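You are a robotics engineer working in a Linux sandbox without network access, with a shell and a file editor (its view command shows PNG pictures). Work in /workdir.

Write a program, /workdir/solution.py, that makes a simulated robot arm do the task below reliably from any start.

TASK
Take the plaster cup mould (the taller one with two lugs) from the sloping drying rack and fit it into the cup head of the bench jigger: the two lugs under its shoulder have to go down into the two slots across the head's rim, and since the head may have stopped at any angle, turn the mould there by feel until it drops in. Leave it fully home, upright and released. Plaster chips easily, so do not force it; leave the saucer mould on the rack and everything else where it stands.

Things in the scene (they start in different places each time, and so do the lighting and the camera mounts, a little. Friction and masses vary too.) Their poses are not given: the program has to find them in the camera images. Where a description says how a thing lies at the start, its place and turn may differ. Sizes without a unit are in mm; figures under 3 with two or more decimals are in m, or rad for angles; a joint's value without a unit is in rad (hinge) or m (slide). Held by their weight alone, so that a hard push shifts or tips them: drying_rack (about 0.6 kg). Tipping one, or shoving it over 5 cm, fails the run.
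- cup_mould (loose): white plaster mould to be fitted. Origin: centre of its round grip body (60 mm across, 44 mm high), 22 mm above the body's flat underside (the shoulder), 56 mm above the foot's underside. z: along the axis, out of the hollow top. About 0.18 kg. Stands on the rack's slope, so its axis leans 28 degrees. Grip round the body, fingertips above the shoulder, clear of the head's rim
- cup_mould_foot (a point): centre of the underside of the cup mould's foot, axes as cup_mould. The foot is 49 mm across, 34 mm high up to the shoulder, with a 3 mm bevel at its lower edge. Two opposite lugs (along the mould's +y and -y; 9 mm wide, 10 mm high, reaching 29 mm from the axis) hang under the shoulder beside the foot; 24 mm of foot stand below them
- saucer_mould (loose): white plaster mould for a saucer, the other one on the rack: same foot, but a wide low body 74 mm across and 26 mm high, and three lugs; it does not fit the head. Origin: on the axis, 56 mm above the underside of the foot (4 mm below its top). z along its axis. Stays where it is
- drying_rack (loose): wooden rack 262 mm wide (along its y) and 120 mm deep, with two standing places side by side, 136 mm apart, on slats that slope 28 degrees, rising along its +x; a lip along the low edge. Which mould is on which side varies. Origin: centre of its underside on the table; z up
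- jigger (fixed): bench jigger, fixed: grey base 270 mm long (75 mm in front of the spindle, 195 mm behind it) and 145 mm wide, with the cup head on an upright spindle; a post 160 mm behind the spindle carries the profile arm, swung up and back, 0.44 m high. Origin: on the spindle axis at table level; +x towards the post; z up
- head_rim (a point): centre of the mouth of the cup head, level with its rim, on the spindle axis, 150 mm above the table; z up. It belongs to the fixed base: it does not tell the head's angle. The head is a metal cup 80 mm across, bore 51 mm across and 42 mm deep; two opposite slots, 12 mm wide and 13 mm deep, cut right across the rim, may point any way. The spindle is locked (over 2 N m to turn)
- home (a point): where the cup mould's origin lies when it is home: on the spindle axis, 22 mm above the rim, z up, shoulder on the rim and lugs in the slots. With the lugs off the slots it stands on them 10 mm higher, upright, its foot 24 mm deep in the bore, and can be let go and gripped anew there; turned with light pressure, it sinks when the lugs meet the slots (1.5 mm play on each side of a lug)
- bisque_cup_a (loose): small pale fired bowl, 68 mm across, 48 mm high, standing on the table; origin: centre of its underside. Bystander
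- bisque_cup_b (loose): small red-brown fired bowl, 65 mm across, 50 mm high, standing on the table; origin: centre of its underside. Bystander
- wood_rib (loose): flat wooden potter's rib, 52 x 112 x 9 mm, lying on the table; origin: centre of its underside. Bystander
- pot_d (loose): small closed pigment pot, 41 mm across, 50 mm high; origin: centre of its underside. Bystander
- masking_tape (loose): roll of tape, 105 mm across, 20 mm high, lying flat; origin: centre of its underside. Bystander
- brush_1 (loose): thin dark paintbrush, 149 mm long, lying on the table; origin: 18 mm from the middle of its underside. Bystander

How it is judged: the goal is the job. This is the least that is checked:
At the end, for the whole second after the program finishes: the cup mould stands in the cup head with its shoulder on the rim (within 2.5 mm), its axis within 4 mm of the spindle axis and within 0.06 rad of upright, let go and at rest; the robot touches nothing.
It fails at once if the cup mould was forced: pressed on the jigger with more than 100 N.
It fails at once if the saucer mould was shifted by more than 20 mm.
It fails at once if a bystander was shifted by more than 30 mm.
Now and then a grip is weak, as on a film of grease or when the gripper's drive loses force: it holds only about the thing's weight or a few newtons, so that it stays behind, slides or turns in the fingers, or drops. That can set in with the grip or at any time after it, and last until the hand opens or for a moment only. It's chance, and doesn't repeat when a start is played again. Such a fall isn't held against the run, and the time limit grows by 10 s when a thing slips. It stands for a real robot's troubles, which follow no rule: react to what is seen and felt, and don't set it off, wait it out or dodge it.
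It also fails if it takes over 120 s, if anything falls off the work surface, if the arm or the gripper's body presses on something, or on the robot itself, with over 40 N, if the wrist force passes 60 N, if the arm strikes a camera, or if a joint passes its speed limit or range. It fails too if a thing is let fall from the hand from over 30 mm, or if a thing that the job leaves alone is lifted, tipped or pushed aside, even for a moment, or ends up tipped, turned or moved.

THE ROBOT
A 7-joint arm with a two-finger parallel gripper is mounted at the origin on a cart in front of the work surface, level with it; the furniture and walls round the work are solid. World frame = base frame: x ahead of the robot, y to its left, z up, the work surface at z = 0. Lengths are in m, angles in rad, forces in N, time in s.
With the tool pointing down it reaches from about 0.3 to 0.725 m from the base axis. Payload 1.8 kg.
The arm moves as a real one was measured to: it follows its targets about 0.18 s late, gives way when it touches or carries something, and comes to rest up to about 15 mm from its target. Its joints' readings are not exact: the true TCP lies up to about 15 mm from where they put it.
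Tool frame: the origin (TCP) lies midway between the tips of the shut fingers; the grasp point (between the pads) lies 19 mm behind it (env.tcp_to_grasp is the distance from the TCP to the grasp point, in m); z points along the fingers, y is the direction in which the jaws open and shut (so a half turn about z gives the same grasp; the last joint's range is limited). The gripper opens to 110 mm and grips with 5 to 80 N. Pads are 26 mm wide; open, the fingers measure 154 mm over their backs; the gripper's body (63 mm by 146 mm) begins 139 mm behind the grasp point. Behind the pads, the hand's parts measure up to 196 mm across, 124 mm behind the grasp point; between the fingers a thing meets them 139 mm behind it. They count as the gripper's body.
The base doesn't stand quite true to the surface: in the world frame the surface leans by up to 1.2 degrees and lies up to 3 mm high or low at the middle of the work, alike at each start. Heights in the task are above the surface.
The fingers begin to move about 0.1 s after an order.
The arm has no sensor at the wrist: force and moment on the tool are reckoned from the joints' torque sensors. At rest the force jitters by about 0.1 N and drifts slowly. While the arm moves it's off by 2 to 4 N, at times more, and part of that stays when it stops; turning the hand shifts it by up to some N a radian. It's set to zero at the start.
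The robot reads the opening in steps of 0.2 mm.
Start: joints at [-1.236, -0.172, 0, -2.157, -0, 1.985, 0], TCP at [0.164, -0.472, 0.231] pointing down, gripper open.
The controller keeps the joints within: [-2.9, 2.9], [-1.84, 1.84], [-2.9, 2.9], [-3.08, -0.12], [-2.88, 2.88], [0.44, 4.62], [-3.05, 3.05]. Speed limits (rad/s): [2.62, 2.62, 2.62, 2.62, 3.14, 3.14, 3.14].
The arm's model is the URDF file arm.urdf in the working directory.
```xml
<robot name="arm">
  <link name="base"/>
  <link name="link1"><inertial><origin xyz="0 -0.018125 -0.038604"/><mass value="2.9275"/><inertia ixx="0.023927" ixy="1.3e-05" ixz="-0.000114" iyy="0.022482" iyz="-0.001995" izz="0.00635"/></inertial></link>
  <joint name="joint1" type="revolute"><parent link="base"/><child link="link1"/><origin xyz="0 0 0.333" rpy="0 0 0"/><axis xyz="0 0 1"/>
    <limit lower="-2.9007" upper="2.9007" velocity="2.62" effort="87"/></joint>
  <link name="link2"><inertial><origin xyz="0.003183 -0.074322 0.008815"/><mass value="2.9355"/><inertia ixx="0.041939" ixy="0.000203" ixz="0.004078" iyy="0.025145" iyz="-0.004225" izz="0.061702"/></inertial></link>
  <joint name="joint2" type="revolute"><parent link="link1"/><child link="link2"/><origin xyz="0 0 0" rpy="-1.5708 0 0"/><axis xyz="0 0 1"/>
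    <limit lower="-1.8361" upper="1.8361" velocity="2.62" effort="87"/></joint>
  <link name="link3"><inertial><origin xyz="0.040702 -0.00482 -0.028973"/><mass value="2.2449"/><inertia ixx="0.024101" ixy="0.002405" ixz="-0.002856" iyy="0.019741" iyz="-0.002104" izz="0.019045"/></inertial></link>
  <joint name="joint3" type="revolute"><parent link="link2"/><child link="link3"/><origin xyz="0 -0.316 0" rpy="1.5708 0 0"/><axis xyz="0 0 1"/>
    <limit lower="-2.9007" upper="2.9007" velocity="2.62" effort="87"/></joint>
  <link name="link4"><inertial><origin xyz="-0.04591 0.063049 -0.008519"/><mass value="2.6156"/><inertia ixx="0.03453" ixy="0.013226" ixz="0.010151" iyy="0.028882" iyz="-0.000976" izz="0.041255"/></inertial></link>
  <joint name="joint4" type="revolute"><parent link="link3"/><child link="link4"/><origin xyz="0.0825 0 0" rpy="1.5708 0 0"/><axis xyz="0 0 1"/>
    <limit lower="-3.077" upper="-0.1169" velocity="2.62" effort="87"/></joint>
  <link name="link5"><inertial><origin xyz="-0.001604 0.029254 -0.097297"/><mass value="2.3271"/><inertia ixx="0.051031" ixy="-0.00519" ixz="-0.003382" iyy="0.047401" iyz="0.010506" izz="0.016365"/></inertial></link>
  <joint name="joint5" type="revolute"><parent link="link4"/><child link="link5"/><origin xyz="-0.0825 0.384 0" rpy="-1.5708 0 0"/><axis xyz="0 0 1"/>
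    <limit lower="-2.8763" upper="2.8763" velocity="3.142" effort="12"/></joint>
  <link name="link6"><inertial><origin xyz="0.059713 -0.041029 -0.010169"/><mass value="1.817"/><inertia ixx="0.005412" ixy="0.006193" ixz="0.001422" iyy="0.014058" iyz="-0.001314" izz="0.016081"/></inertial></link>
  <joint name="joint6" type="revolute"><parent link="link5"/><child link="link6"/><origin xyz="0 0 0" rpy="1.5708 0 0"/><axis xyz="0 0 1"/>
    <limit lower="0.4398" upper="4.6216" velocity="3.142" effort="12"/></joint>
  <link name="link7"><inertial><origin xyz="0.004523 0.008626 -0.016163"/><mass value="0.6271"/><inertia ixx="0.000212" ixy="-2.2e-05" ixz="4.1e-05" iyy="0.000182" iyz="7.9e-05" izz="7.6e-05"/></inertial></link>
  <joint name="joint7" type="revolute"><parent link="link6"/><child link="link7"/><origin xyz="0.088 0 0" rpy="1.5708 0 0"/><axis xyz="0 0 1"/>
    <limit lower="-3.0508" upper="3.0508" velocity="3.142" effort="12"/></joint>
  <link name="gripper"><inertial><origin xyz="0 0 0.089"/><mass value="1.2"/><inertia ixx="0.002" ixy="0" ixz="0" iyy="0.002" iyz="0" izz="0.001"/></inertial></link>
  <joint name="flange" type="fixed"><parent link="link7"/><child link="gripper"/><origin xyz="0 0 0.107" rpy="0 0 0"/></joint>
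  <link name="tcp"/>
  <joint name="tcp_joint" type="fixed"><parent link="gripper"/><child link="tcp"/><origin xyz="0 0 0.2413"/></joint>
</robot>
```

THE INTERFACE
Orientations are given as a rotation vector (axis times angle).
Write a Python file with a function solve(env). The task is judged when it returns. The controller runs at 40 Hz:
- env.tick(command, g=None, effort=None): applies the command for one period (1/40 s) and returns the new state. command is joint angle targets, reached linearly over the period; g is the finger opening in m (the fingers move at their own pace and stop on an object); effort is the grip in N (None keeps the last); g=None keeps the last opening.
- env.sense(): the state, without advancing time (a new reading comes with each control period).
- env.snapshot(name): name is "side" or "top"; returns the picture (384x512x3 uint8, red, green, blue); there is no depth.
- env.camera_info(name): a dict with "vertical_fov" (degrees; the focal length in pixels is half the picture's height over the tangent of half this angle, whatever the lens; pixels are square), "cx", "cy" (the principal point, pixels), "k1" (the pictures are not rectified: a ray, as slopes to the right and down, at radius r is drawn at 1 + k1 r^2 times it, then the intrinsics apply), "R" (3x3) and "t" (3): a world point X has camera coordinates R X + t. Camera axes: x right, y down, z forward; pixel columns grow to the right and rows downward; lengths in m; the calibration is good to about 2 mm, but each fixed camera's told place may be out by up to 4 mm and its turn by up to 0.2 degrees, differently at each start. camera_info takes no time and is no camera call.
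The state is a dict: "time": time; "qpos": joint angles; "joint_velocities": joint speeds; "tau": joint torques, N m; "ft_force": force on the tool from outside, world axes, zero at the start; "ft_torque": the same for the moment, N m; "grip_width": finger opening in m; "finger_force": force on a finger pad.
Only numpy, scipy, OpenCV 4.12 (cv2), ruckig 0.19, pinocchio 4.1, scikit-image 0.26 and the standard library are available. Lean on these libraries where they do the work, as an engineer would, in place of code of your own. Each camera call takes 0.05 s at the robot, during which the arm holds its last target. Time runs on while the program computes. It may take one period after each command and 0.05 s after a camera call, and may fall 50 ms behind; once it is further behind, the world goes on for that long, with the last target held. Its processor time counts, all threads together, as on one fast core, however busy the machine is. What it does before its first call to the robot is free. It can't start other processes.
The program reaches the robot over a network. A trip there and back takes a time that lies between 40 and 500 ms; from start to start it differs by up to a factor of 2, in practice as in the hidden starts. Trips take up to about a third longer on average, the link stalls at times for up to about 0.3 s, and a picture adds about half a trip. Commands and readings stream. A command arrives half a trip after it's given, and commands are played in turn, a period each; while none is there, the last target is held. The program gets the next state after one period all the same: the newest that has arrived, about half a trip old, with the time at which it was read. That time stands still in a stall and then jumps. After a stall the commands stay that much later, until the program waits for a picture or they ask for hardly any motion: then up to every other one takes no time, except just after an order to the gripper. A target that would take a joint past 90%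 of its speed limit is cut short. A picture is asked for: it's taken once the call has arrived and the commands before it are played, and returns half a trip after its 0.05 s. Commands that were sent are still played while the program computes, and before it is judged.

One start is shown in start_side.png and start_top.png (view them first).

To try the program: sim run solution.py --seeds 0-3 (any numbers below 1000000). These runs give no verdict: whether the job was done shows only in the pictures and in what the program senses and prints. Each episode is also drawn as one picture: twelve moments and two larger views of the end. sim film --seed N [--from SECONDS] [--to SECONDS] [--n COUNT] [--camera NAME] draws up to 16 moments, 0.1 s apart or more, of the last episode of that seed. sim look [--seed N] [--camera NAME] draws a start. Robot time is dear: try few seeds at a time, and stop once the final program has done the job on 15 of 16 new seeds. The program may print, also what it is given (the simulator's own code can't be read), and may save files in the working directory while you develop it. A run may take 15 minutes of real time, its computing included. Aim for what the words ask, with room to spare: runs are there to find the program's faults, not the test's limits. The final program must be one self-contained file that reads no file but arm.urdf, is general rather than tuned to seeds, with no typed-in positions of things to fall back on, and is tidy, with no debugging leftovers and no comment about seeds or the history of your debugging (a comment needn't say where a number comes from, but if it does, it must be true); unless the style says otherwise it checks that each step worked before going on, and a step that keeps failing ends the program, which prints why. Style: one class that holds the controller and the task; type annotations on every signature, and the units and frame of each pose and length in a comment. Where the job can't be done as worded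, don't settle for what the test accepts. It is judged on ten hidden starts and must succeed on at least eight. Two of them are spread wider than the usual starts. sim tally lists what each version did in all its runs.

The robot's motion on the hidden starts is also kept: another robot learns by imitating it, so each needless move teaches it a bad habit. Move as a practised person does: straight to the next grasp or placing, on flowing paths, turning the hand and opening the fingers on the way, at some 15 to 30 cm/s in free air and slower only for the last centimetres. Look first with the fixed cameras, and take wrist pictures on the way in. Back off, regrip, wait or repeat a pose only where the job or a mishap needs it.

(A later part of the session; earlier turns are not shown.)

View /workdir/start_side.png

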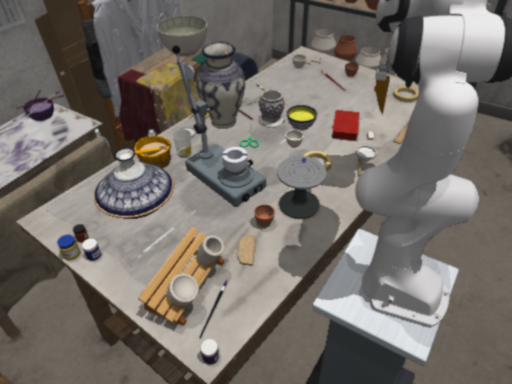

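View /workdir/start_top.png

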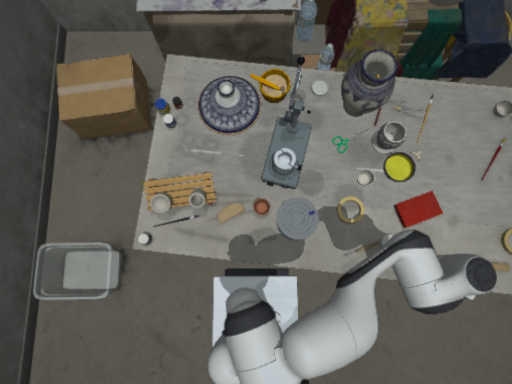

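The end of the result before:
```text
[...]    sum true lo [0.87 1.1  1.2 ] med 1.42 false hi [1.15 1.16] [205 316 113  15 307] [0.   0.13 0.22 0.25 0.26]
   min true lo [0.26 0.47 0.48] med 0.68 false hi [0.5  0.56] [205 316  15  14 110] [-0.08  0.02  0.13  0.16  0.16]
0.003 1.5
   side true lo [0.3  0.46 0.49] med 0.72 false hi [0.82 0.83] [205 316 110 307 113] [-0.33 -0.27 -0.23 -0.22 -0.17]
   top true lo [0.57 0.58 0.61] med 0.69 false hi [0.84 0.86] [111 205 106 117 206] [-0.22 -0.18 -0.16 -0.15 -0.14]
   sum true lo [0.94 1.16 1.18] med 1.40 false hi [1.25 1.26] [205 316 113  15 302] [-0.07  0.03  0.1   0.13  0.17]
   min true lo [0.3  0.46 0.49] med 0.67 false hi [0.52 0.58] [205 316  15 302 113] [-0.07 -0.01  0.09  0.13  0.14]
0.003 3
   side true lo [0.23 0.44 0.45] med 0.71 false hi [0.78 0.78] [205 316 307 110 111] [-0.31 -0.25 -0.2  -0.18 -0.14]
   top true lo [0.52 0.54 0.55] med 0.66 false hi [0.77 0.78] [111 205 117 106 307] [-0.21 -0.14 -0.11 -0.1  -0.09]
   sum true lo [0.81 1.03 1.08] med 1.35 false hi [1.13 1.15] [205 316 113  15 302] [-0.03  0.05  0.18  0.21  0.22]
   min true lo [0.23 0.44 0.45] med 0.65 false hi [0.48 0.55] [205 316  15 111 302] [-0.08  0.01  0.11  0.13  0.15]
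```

```bash
cd /workdir && cat > /tmp/t15.py <<'E'
import sys;sys.path[:0]=['/workdir/dev']
from starts import *
from scipy import ndimage
from scipy.spatial.transform import Rotation
from skimage.feature import peak_local_max
np.set_printoptions(precision=2,suppress=True,linewidth=200)
A=starts();H=pickle.load(open('data/heads.pk','rb'));D={k:(*make(d),H[k]) for k,d in A.items()};X,Y,Z=np.eye(3)
def base(f,p,h,z,cams=('top',),knee=3):
    c=np.array([[.195,.0725,z-.15],[-.075,.0725,z-.15],[-.075,-.0725,z-.15],[.195,-.0725,z-.15]])
    o=f.join(f.line(c[0],c[1],24),f.line(c[1],c[2],12),f.line(c[2],c[3],24))
    def sc(v):
        t=0
        for cam in cams:
            px,n=f.trace(cam,o,f.upright(0)@Rotation.from_rotvec(v[:,:1]*Z).as_matrix(),h+v[:,1:]@np.eye(3)[:2])
            t=t+(f.edge_strength(p[cam],px,n,knee)-f.edge_strength(p[cam],px,n[...,::-1]*[-1,1],knee)).mean(-1)
        return t
    return f.search(sc,[0,0,0],[np.pi,.002,.002],[180,2,2],2)
if __name__=='__main__':
  for z in(.0,.015,.03,.04,.05,.06):
    r=[base(f,p,h,z) for f,p,h in D.values()];q=np.array([x[1] for x in r]);y=np.array([x[0][0] for x in r]);print(z,np.median(q),np.sort(q)[:4],y.min(),y.max())
E
python /tmp/t15.py
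```

```text
0.0 1.4015165567398071 [1.03 1.04 1.06 1.12] -0.36856673589600963 0.0702031877897159
0.015 1.4221628308296204 [1.   1.12 1.13 1.17] -0.35101593894858063 0.07020318778971568
0.03 1.404473602771759 [1.1  1.16 1.16 1.21] -0.3685667358960094 0.0702031877897159
0.04 1.4350524544715881 [1.19 1.2  1.21 1.21] -0.35101593894858063 0.0702031877897159
0.05 1.470655620098114 [1.16 1.18 1.19 1.21] -0.3861175328434384 0.08775398473714491
0.06 1.5116477608680725 [1.12 1.14 1.18 1.19] -0.36856673589600963 0.08775398473714491
```

```bash
cd /workdir && cat > /tmp/t16.py <<'E'
exec(open('/tmp/t15.py').read().split('if __name')[0])
cell=.004;radius=np.hypot(*np.mgrid[-14:15,-14:15])*cell
def kern(bands):
    K=np.zeros(radius.shape,np.float32)
    for i,o,w in bands:b=(i<radius)&(radius<o);K[b]=w/b.sum()
    return K
K=kern(((.014,.023,-.5),(.027,.038,1),(.043,.052,-.5)))
def ori(view,knee):
    gx,gy=(cv2.Sobel(view,cv2.CV_32F,*d,scale=1/8) for d in((1,0),(0,1)))
    z=((gx+1j*gy)**2).mean(-1);return z/(abs(z)+knee**2)
yy,xx=np.mgrid[-14:15,-14:15]*cell
K2=sum(np.exp(-((radius-R)/cell)**2/1.)/R for R in S.HEAD_RING)*np.exp(2j*np.arctan2(yy,xx));K2/=abs(K2).sum()
ranks={}
for k,(f,p,h) in D.items():
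    R=[];O=[]
    for cam in S.CAMERAS:
        view,grid=f.plan_view(cam,np.log(p[cam][...,2]+20),.15,cell);R.append(ndimage.maximum_filter(cv2.filter2D(view,-1,K),5))
        z=ori(f.plan_view(cam,p[cam],.15,cell)[0],3);O.append(ndimage.maximum_filter(cv2.filter2D(z.real,-1,K2.real.astype('f'))+cv2.filter2D(z.imag,-1,K2.imag.astype('f')),5))
    dist=np.linalg.norm(grid[...,:2],axis=-1);ok=(dist>.28)&(dist<.76)
    for nm,M in dict(min=np.minimum(*R),top=R[1],sum=R[0]+R[1],osum=O[0]+O[1],otop=O[1],mix=O[0]+O[1]+2*R[1]).items():
        pk=peak_local_max(ndimage.gaussian_filter(M,1)*ok,min_distance=8,num_peaks=30,exclude_border=False);e=np.linalg.norm((grid[pk[:,0],pk[:,1]]-h)[:,:2],axis=1)
        ranks.setdefault(nm,[]).append((int(e.argmin()) if e.min()<.015 else 99,k,round(e.min()*1e3)))
for nm,r in ranks.items():print(nm,sorted(r)[::-1][:5],max(x[2] for x in r))
E
python /tmp/t16.py
```

```text
min [(99, 205, 111), (0, 359, 5), (0, 358, 2), (0, 356, 3), (0, 353, 2)] 111
top [(4, 205, 8), (4, 111, 3), (0, 359, 4), (0, 358, 3), (0, 356, 2)] 8
sum [(7, 205, 10), (2, 111, 2), (0, 359, 2), (0, 358, 3), (0, 356, 2)] 10
osum [(2, 205, 7), (0, 359, 2), (0, 358, 2), (0, 356, 3), (0, 353, 2)] 8
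otop [(3, 8, 3), (2, 320, 1), (2, 317, 4), (2, 111, 4), (2, 18, 3)] 13
mix [(0, 359, 2), (0, 358, 2), (0, 356, 2), (0, 353, 3), (0, 343, 1)] 7
```

```bash
cd /workdir && cat > /tmp/e.py <<'E'
import sys;sys.path[:0]=['/workdir/dev']
from ed import *
between('    def find_head(','    def find_slots(','''    def spot_heads(self, pictures: dict[str, Array]) -> list[Array]:
        """Places at the rim's height (world frame, m) round which both cameras see edges run in rings like its own."""
        cell = 0.004  # m
        y, x = np.mgrid[-14:15, -14:15] * cell  # m from the spindle
        rings = sum(np.exp(-((np.hypot(x, y) - radius) / cell) ** 2) / radius for radius in HEAD_RING)
        kernel = rings / rings.sum() * np.exp(2j * np.arctan2(y, x))  # with doubled angles, an edge's sign drops out
        response = 0.0
        for camera, picture in pictures.items():
            view, grid = self.plan_view(camera, picture, RIM_HEIGHT, cell)
            edges = ((cv2.Sobel(view, -1, 1, 0) + 1j * cv2.Sobel(view, -1, 0, 1)) ** 2).mean(axis=-1)
            edges /= np.abs(edges) + 24 ** 2  # faint edges count nearly as much as strong ones
            match = cv2.filter2D(edges.real, -1, kernel.real) + cv2.filter2D(edges.imag, -1, kernel.imag)
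            response += ndimage.gaussian_filter(ndimage.maximum_filter(match, 5), 1)
        distance = np.linalg.norm(grid[..., :2], axis=-1)
        response *= (REACH[0] < distance) & (distance < REACH[1])
        return [grid[tuple(peak)] for peak in peak_local_max(response, 8, num_peaks=8, exclude_border=False)]

    def base_score(self, picture: Array, head: Array) -> float:
        """How well a top picture shows the edges of the jigger's base, at any yaw, under a head (world frame, m)."""
        outline = self.join(*(self.line(start, end, 24) for start, end in zip(BASE_CORNERS, BASE_CORNERS[1:])))

        def score(yaws: Array) -> Array:
            axes = self.upright(0.0) @ Rotation.from_rotvec(yaws * Z).as_matrix()
            pixels, normals = self.trace("top", outline, axes, head)
            across, along = (self.edge_strength(picture, pixels, way, 3.0) for way in (normals, normals[..., ::-1] * [-1, 1]))
            return (across - along).mean(axis=-1)

        return self.search(score, [0], [np.pi], [150], 2)[1]

    def find_head(self, pictures: dict[str, Array]) -> None:
        """Finds the ring that stands on the jigger's base, and notes where it shows."""
        candidates = []
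        for place in self.spot_heads(pictures):
            pose = pin.SE3(self.upright(0.0), place)
            fits = {camera: self.fit_ring(camera, picture, pose, HEAD_RING) for camera, picture in pictures.items()}
            rings = np.mean([score for _, score in fits.values()])
            candidates.append((rings + self.base_score(pictures["top"], place), place, fits))
        quality, place, fits = max(candidates, key=lambda candidate: candidate[0], default=(0.0, None, None))
        if quality < 2.1:
            raise RuntimeError("the jigger's head is not to be seen")
        self.expect("head", place, [0.05, 0.05, 0.0012])
        for camera, (shift, _) in fits.items():
            self.sighted("head", camera, lambda: self.estimate["head"], shift, 0.2)

''')
rep('''REACH = (''','''# Corners of the jigger's base, m, from the rim's centre with x towards the post.
BASE_CORNERS = np.array([[x, y, -0.105] for x, y in ((0.195, 0.0725), (-0.075, 0.0725), (-0.075, -0.0725), (0.195, -0.0725))])
REACH = (''')
save()
E
cp solution.py dev/solution_v5.py; python /tmp/e.py
cat > /tmp/t17.py <<'E'
exec(open('/tmp/t15.py').read().split('if __name')[0])
import time
O=[]
for k,(f,p,h) in D.items():
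    t=time.process_time();C=f.spot_heads(p);t1=time.process_time()-t;e=np.array([np.linalg.norm((c-h)[:2]) for c in C]);i=e.argmin()
    r=np.array([[f.fit_ring(c,p[c],pin.SE3(f.upright(0),x),S.HEAD_RING)[1] for c in S.CAMERAS] for x in C]);b=np.array([f.base_score(p['top'],x) for x in C]);q=r.mean(1)+b;o=np.arange(len(C))!=i
    O.append([k,i,e[i]*1e3,*r[i],b[i],q[i],r[o].mean(1).max(),b[o].max(),q[o].max(),q[i]-q[o].max(),t1,time.process_time()-t])
O=np.array(O);print('k rank err side top base q | false ring, base, q | margin t');print(O[O[:,10].argsort()[:8]]);print(O.min(0));print(np.median(O,0));print(O.max(0))
E
python /tmp/t17.py
```

```text
k rank err side top base q | false ring, base, q | margin t
[[205.     2.     7.19   0.93   1.62   1.1    2.38   1.1    0.52   1.47   0.9    0.03   0.09]
 [307.     0.     7.15   1.71   1.81   1.23   2.99   1.26   0.59   1.85   1.14   0.03   0.08]
 [110.     0.     0.5    1.99   2.45   1.26   3.48   1.57   0.53   2.1    1.38   0.03   0.09]
 [  0.     0.     8.24   2.77   2.25   0.89   3.4    1.48   0.44   1.91   1.5    0.04   0.1 ]
 [343.     0.     0.73   2.19   2.01   1.5    3.6    1.54   0.65   2.07   1.53   0.03   0.08]
 [  6.     0.     2.85   2.82   2.16   0.91   3.39   1.27   0.55   1.82   1.57   0.03   0.11]
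 [316.     0.     1.45   2.08   2.6    1.16   3.5    1.51   0.59   1.93   1.57   0.03   0.09]
 [100.     0.     2.62   3.     2.36   0.9    3.58   1.52   0.52   1.99   1.59   0.03   0.1 ]]
[0.   0.   0.5  0.93 1.62 0.89 2.38 1.09 0.39 1.42 0.9  0.03 0.08]
[108.5    0.     2.29   2.77   2.41   1.2    3.75   1.4    0.58   1.84   1.92   0.03   0.09]
[359.     2.     8.24   3.08   2.84   1.9    4.46   1.71   0.81   2.27   2.58   0.04   0.11]
```

```bash
cd /workdir && cp solution.py /tmp/sol_noflank.py && cat > /tmp/e.py <<'E'
import sys;sys.path[:0]=['/workdir/dev']
from ed import *
between('    def fit_ring(','        green, warmth = ','''    def flanks(self, camera: str, pose: pin.SE3, radius: float, low: float, high: float, count: int) -> Outline:
        """The two sides that a camera sees of a cylinder at a pose (world frame, m); sizes in its own frame, m."""
        eye = pose.actInv(self.eye(camera))
        right = radius * np.cross(Z, eye) / np.linalg.norm(eye[:2])
        return self.join(self.line(right + low * Z, right + high * Z, count),
                         self.line(high * Z - right, low * Z - right, count))

    def fit_ring(self, camera: str, picture: Array, pose: pin.SE3, ring: Ring) -> tuple[Array, float]:
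        """Shift (px) and score of a bright ring whose top face lies near a pose (world frame, m)."""
        radius, hollow_radius, depth = ring
        outlines = [self.arc(radius, 0.0), self.arc(hollow_radius, 0.0)]
        if camera == "side":
            outlines[0] = self.join(outlines[0], self.flanks(camera, pose, radius, -depth, 0.0, 10))
        outer, inner = (self.trace(camera, outline, pose.rotation, pose.translation) for outline in outlines)
''')
rep("on_wood = radii != HEAD_RING","on_wood = ring != HEAD_RING")
rep("return (0.5 * rim + 0.5 * hollow + 0.3 * on_wood * wood).mean(axis=-1)","return (0.5 * rim + 0.3 * on_wood * wood).mean(axis=-1) + 0.5 * hollow.mean(axis=-1)")
rep('''# Outer and inner radii of the rings that the cameras see, m.
CUP_RING, SAUCER_RING, HEAD_RING = (BODY_RADIUS, HOLLOW_RADIUS), (0.037, 0.029), (0.040, 0.0255)''','''# The rings that the cameras look for.
CUP_RING, SAUCER_RING, HEAD_RING = (BODY_RADIUS, HOLLOW_RADIUS, 0.044), (0.037, 0.029, 0.026), (0.040, 0.0255, 0.042)''')
rep("Step = Callable","Ring = tuple[float, float, float]  # outer radius, inner radius and depth of the outer wall, m\nStep = Callable")
rep("for radius in HEAD_RING)","for radius in HEAD_RING[:2])")
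rep("quality < 2.1","quality < 2.0")
rep('''        eye = home.actInv(self.eye("side"))
        across = np.cross(Z, eye) / np.linalg.norm(eye[:2])
        flanks = [self.line(flank - 0.01 * Z, flank + TOP * Z, 8) for flank in np.outer([-1, 1], BODY_RADIUS * across)]
        outline = self.join(self.arc(BODY_RADIUS, TOP), self.arc(HOLLOW_RADIUS, TOP, 32), *flanks)
''','''        across = self.upright(self.facing()) @ X
        outline = self.join(self.arc(BODY_RADIUS, TOP), self.arc(HOLLOW_RADIUS, TOP, 32),
                            self.flanks("side", home, BODY_RADIUS, -0.01, TOP, 8))
''')
rep('''        parts = [self.arc(BODY_RADIUS, TOP, 24, bearing + np.pi / 2, np.pi),
                 self.arc(FOOT_RADIUS - 0.0004, SOLE + 0.0022, 24, bearing - np.pi / 2, np.pi)]
        for side in (-1, 1):
            across = side * pin.exp3(bearing * Z) @ Y
            parts += [self.line(BODY_RADIUS * across + SHOULDER * Z, BODY_RADIUS * across + TOP * Z, 12),
                      self.line(FOOT_RADIUS * across - 0.053 * Z, FOOT_RADIUS * across - 0.035 * Z, 5),
                      self.arc(BODY_RADIUS, SHOULDER, 3, bearing + side * np.pi / 2, -side * 0.6)]
        return self.join(*parts)
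''','''        return self.join(self.arc(BODY_RADIUS, TOP, 24, bearing + np.pi / 2, np.pi),
                         self.flanks("side", pose, BODY_RADIUS, SHOULDER, TOP, 12),
                         self.arc(BODY_RADIUS, SHOULDER, 3, bearing + np.pi / 2, -0.6),
                         self.arc(BODY_RADIUS, SHOULDER, 3, bearing - np.pi / 2, 0.6),
                         self.flanks("side", pose, FOOT_RADIUS, -0.053, -0.035, 5),
                         self.arc(FOOT_RADIUS - 0.0004, SOLE + 0.0022, 24, bearing - np.pi / 2, np.pi))
''')
rep('''            across, along = (self.edge_strength(picture, pixels, way, 3.0) for way in (normals, normals[..., ::-1] * [-1, 1]))
''','''            across = self.edge_strength(picture, pixels, normals, 3.0)
            along = self.edge_strength(picture, pixels, normals[..., ::-1] * [-1, 1], 3.0)
''')
between("BASE_CORNERS = ","REACH = (","BASE_CORNERS = np.c_[[0.195, -0.075, -0.075, 0.195], [0.0725, 0.0725, -0.0725, -0.0725], np.full(4, -0.105)]\n")
save()
E
python /tmp/e.py; awk 'length>120' solution.py
cat > /tmp/t18.py <<'E'
import sys;sys.path[:0]=['/workdir/dev','/tmp']
from starts import *
import sol_noflank as S0
np.set_printoptions(precision=2,suppress=True,linewidth=200)
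A=starts();O=[];T=[]
for k,d in A.items():
    r=[]
    for M in(S0,S):
        f=M.MouldFitter(off.Env(d));f.survey();r.append(np.r_[f.project('side',f.estimate['head']),1e3*f.estimate['head'],1e3*f.estimate['mould'],f.slots*57.3])
    O.append(np.r_[k,r[1]-r[0]])
    if k in(205,307,343,111,110):
        u=f.project('side',f.estimate['head']);im=crop(d['side'],u,20,9);im=cv2.convertScaleAbs(im,alpha=1.4)
        for R in S.HEAD_RING[:2]:
            for q in f.project('side',f.arc(R,0,24)[0]@f.upright(0).T+f.estimate['head']):cv2.circle(im,tuple(np.round((q-u)*9+180).astype(int).tolist()),1,(255,0,0),-1)
        for s in(0,np.pi):q=f.project('side',f.estimate['head']+f.upright(f.slots+s)@[.033,0,0]);cv2.circle(im,tuple(np.round((q-u)*9+180).astype(int).tolist()),3,(0,255,0),-1)
        T.append(im)
O=np.array(O);print(O.mean(0),O.std(0),sep='\n');print(O[abs(O[:,3:9]).max(1).argsort()[-6:]])
cv2.imwrite('/tmp/a.png',np.hstack(T)[...,::-1])
E
python /tmp/t18.py; python dev/starts.py | sort -t m -k2 -n | head -5; python /tmp/t9.py
```

View /tmp/a.png

```text
[140.45   0.04  -0.02  -0.06  -0.03   0.03  -0.12  -0.04  -0.03  -0.05]
[129.44   0.09   0.06   0.16   0.1    0.1    0.25   0.17   0.1    0.38]
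[[107.     0.22  -0.02  -0.2   -0.27  -0.01   0.53  -0.     0.03   0.  ]
 [  1.     0.04  -0.01  -0.14   0.07   0.12  -0.55  -0.03  -0.13   0.  ]
 [110.     0.04  -0.01  -0.18   0.09   0.17  -0.61   0.04  -0.18   0.  ]
 [309.    -0.22   0.05   0.54  -0.24  -0.31   0.25  -0.66   0.33   0.  ]
 [ 11.     0.28  -0.06  -0.43  -0.13   0.4   -0.67  -0.08  -0.4    0.  ]
 [317.     0.05   0.01  -0.11  -0.19  -0.03  -0.68  -0.56   0.04   0.  ]]
307 [1.9  1.37 1.71 1.48] [0.93 1.1  1.04 1.6 ] m 1.79 [ 1.2 -0.6  0.9 -0.7] [1.81 1.08] res 0.5 
117 [1.26 1.43 2.2  1.51] [1.02 1.31 1.   1.24] m 1.82 [ 0.1  2.6 -0.7  1. ] [2.29 1.27] res 0.1 
11 [1.75 1.89 2.54 2.16] [1.8  0.91 1.97 1.33] m 2.32 [-2.6 -0.5 -0.1  1.5] [2.29 1.4 ] res 0.4 
20 [2.21 1.91 2.34 1.54] [1.62 1.43 1.11 1.46] m 2.37 [ 0.5 -1.7  1.7  0.9] [2.43 1.16] res 0.2 
359 [0.88 2.12 1.76 2.1 ] [1.01 0.77 1.13 1.12] m 2.81 [ 0.4 -1.5 -0.   0.4] [2.25 1.42] res 0.2 
[0.66 0.67 0.67 0.72 0.73 0.74 0.76 0.79 0.85 0.85 0.88 0.9  0.93 0.95 0.96 0.97 0.97 0.98 0.99 1.01 1.02 1.03 1.05 1.05 1.06 1.06 1.13 1.18 1.26 3.16]
[[0.88 1.26 1.75 1.88 1.89 1.93 1.99 2.09]
 [1.71 1.76 2.2  2.25 2.34 2.41 2.48 2.52]] 0.24279844811666665
```

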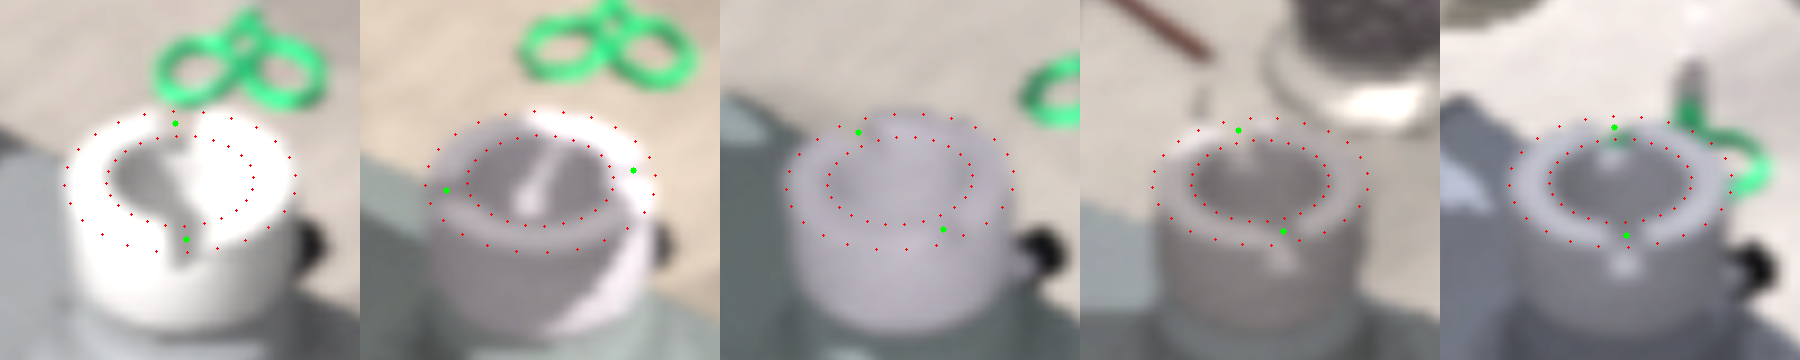

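```bash
cd /workdir && for s in $(seq 400 539); do p=$(sim look --seed $s --camera top | sed 's/picture: //'); mv $p looks/t$s.png; done; python - <<'E'
import cv2,numpy as np
for j,a in enumerate((400,470)):
  T=[]
  for s in range(a,a+70):
    im=cv2.imread(f'/workdir/looks/t{s}.png')[95:255,135:335].copy();cv2.putText(im,str(s),(2,12),0,.45,(0,255,255));T.append(im)
  cv2.imwrite('/tmp/%s.png'%'ab'[j],np.vstack([np.hstack(T[i:i+10]) for i in range(0,70,10)]))
E
```

View /tmp/a.png

View /tmp/b.png

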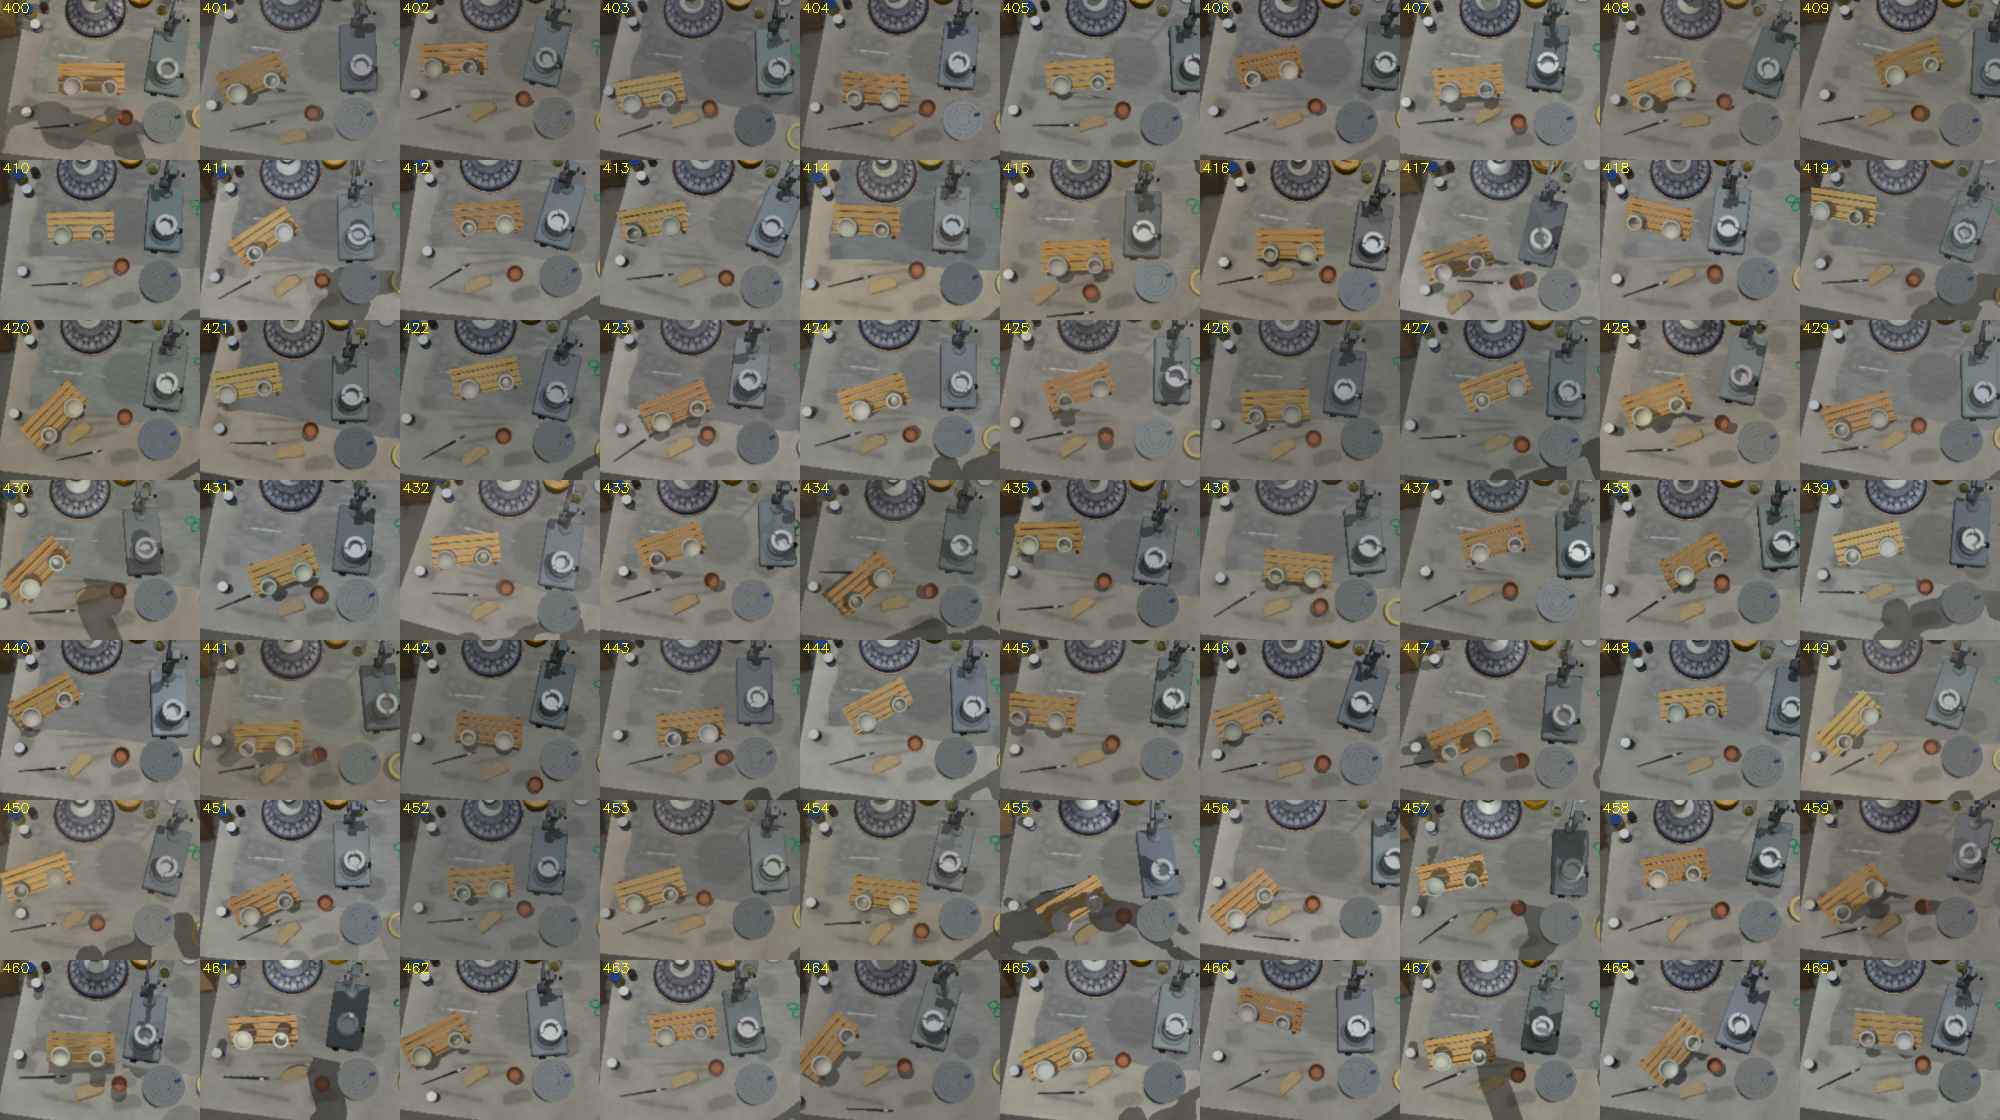

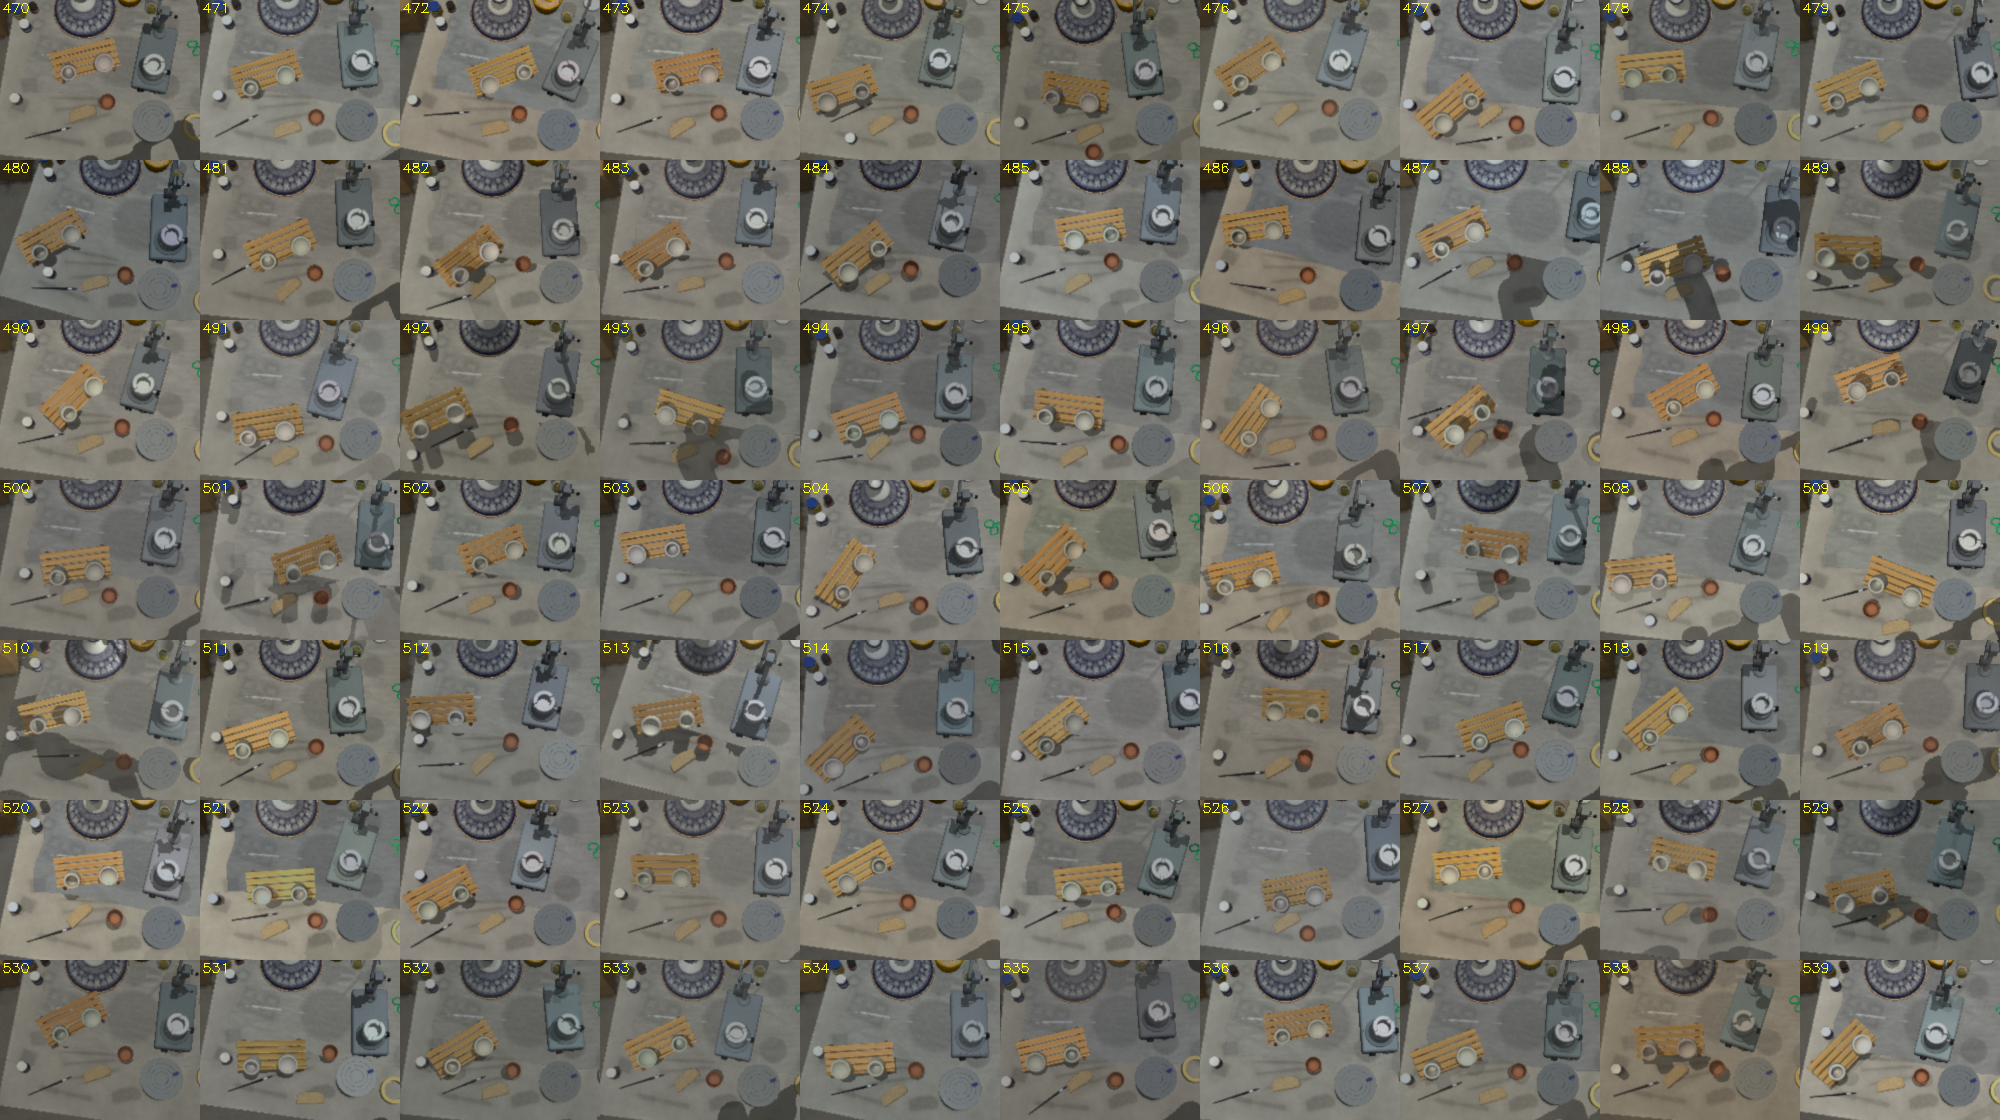

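```bash
cd /workdir && for s in 455 457 461 488 499 497 493 459 441 447 501 521 526 538 509 504 492; do o=$(sim run dev/capture.py --seeds $s | grep -o '/workdir/data/cap_[0-9]*.pkl'); mv $o data/s$s.pkl; done
cat > dev/hard.py <<'E'
import sys;sys.path[:0]=['/workdir/dev']
from starts import *
np.set_printoptions(precision=2,suppress=True,linewidth=200)
A=starts();T=[]
for k,d in A.items():
    if k<400 and k!=205:continue
    f=S.MouldFitter(off.Env(d));sc=[];bs=[];o=f.fit_ring;ob=f.base_score
    def fr(*a):r=o(*a);sc.append(r[1]);return r
    def b(*a):bs.append(ob(*a));return bs[-1]
    f.fit_ring=fr;f.base_score=b
    try:f.survey()
    except RuntimeError as e:print(k,e,np.array(sc),np.array(bs));continue
    a=np.reshape(sc[:8],(2,4));j=a.sum(1).argmax();r=np.reshape(sc[10:],(-1,2));q=r.mean(1)+bs;i=q.argmax()
    print(k,a[j],'m %.2f'%(a[j].sum()-a[1-j].sum()),'| head rank',i,r[i],'%.2f'%bs[i],np.sort(q)[::-1][:2],'res %.1f'%np.abs(np.concatenate([e() for _,e in f.evidence])).max())
    row=[]
    for c in S.CAMERAS:
      for P,R in((f.mould()*pin.SE3(np.eye(3),S.TOP*S.Z),S.CUP_RING),(pin.SE3(f.upright(0),f.estimate['head']),S.HEAD_RING)):
        u=f.project(c,P.translation);im=cv2.convertScaleAbs(crop(d[c],u,19,6),alpha=1.3)
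        for x in f.project(c,f.arc(R[0],0,16)[0]@P.rotation.T+P.translation):cv2.circle(im,tuple(np.round((x-u)*6+114).astype(int).tolist()),1,(255,0,0),-1)
        if R==S.HEAD_RING:
            for s in(0,np.pi):x=f.project(c,P.translation+f.upright(f.slots+s)@[.033,0,0]);cv2.circle(im,tuple(np.round((x-u)*6+114).astype(int).tolist()),2,(0,255,0),-1)
        row.append(im)
    cv2.putText(row[0],str(k),(2,14),0,.5,(255,255,0));T.append(np.vstack(row))
while len(T)%9:T.append(T[0]*0)
cv2.imwrite('/tmp/a.png',np.vstack([np.hstack(T[i:i+9]) for i in range(0,len(T),9)])[...,::-1])
E
python dev/hard.py
```

View /tmp/a.png

```text
205 [2.63 2.06 2.85 2.02] m 4.81 | head rank 2 [1.04 1.62] 1.10 [2.43 1.51] res 0.7
441 [3.17 2.19 2.38 1.95] m 4.34 | head rank 0 [2.61 2.7 ] 1.44 [4.09 1.95] res 0.5
447 [2.81 1.57 2.42 1.97] m 3.57 | head rank 0 [2.65 2.6 ] 1.26 [3.89 1.85] res 0.5
455 [1.33 1.43 2.   1.6 ] m 2.51 | head rank 0 [2.59 2.46] 1.35 [3.87 1.86] res 1.2
457 [2.58 2.05 2.83 2.04] m 4.14 | head rank 0 [1.28 1.74] 1.35 [2.86 1.71] res 0.5
459 [2.01 1.26 2.72 1.94] m 2.91 | head rank 0 [2.01 2.41] 0.68 [2.89 1.77] res 0.3
461 [3.16 2.22 3.01 1.95] m 5.23 | head rank 3 [1.18 1.63] 0.69 [2.09 1.74] res 0.8
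488 [3.35 1.18 2.85 1.35] m 4.34 | head rank 2 [1.48 1.85] 1.34 [3.   1.66] res 0.6
492 [2.41 1.87 2.64 2.43] m 2.99 | head rank 0 [2.47 2.83] 1.24 [3.89 1.89] res 0.5
493 [2.6  2.44 2.06 1.74] m 4.01 | head rank 0 [2.7  2.68] 0.96 [3.64 1.62] res 0.4
497 [2.19 1.99 3.05 2.22] m 4.37 | head rank 0 [2.35 2.26] 1.12 [3.43 1.78] res 1.0
499 [2.67 2.02 3.07 2.08] m 4.20 | head rank 0 [2.06 2.05] 1.25 [3.3 1.7] res 0.8
501 [1.94 1.61 2.49 2.26] m 2.50 | head rank 0 [2.03 2.49] 1.57 [3.84 1.96] res 0.7
504 [2.52 1.14 2.84 1.89] m 3.94 | head rank 0 [2.57 2.51] 1.45 [3.99 1.68] res 0.4
509 [3.48 2.53 2.79 1.98] m 5.51 | head rank 0 [2.87 2.63] 1.89 [4.64 1.79] res 0.4
521 the cup mould is not to be seen on the rack [0.19 1.92 0.58 1.79 1.25 0.28 1.97 0.59 0.19 0.58] []
526 [2.86 1.67 2.57 1.88] m 3.78 | head rank 0 [2.99 2.48] 1.58 [4.31 1.95] res 0.6
538 [2.33 1.7  2.2  1.69] m 3.06 | head rank 0 [2.2  2.01] 1.02 [3.13 1.59] res 0.4
```

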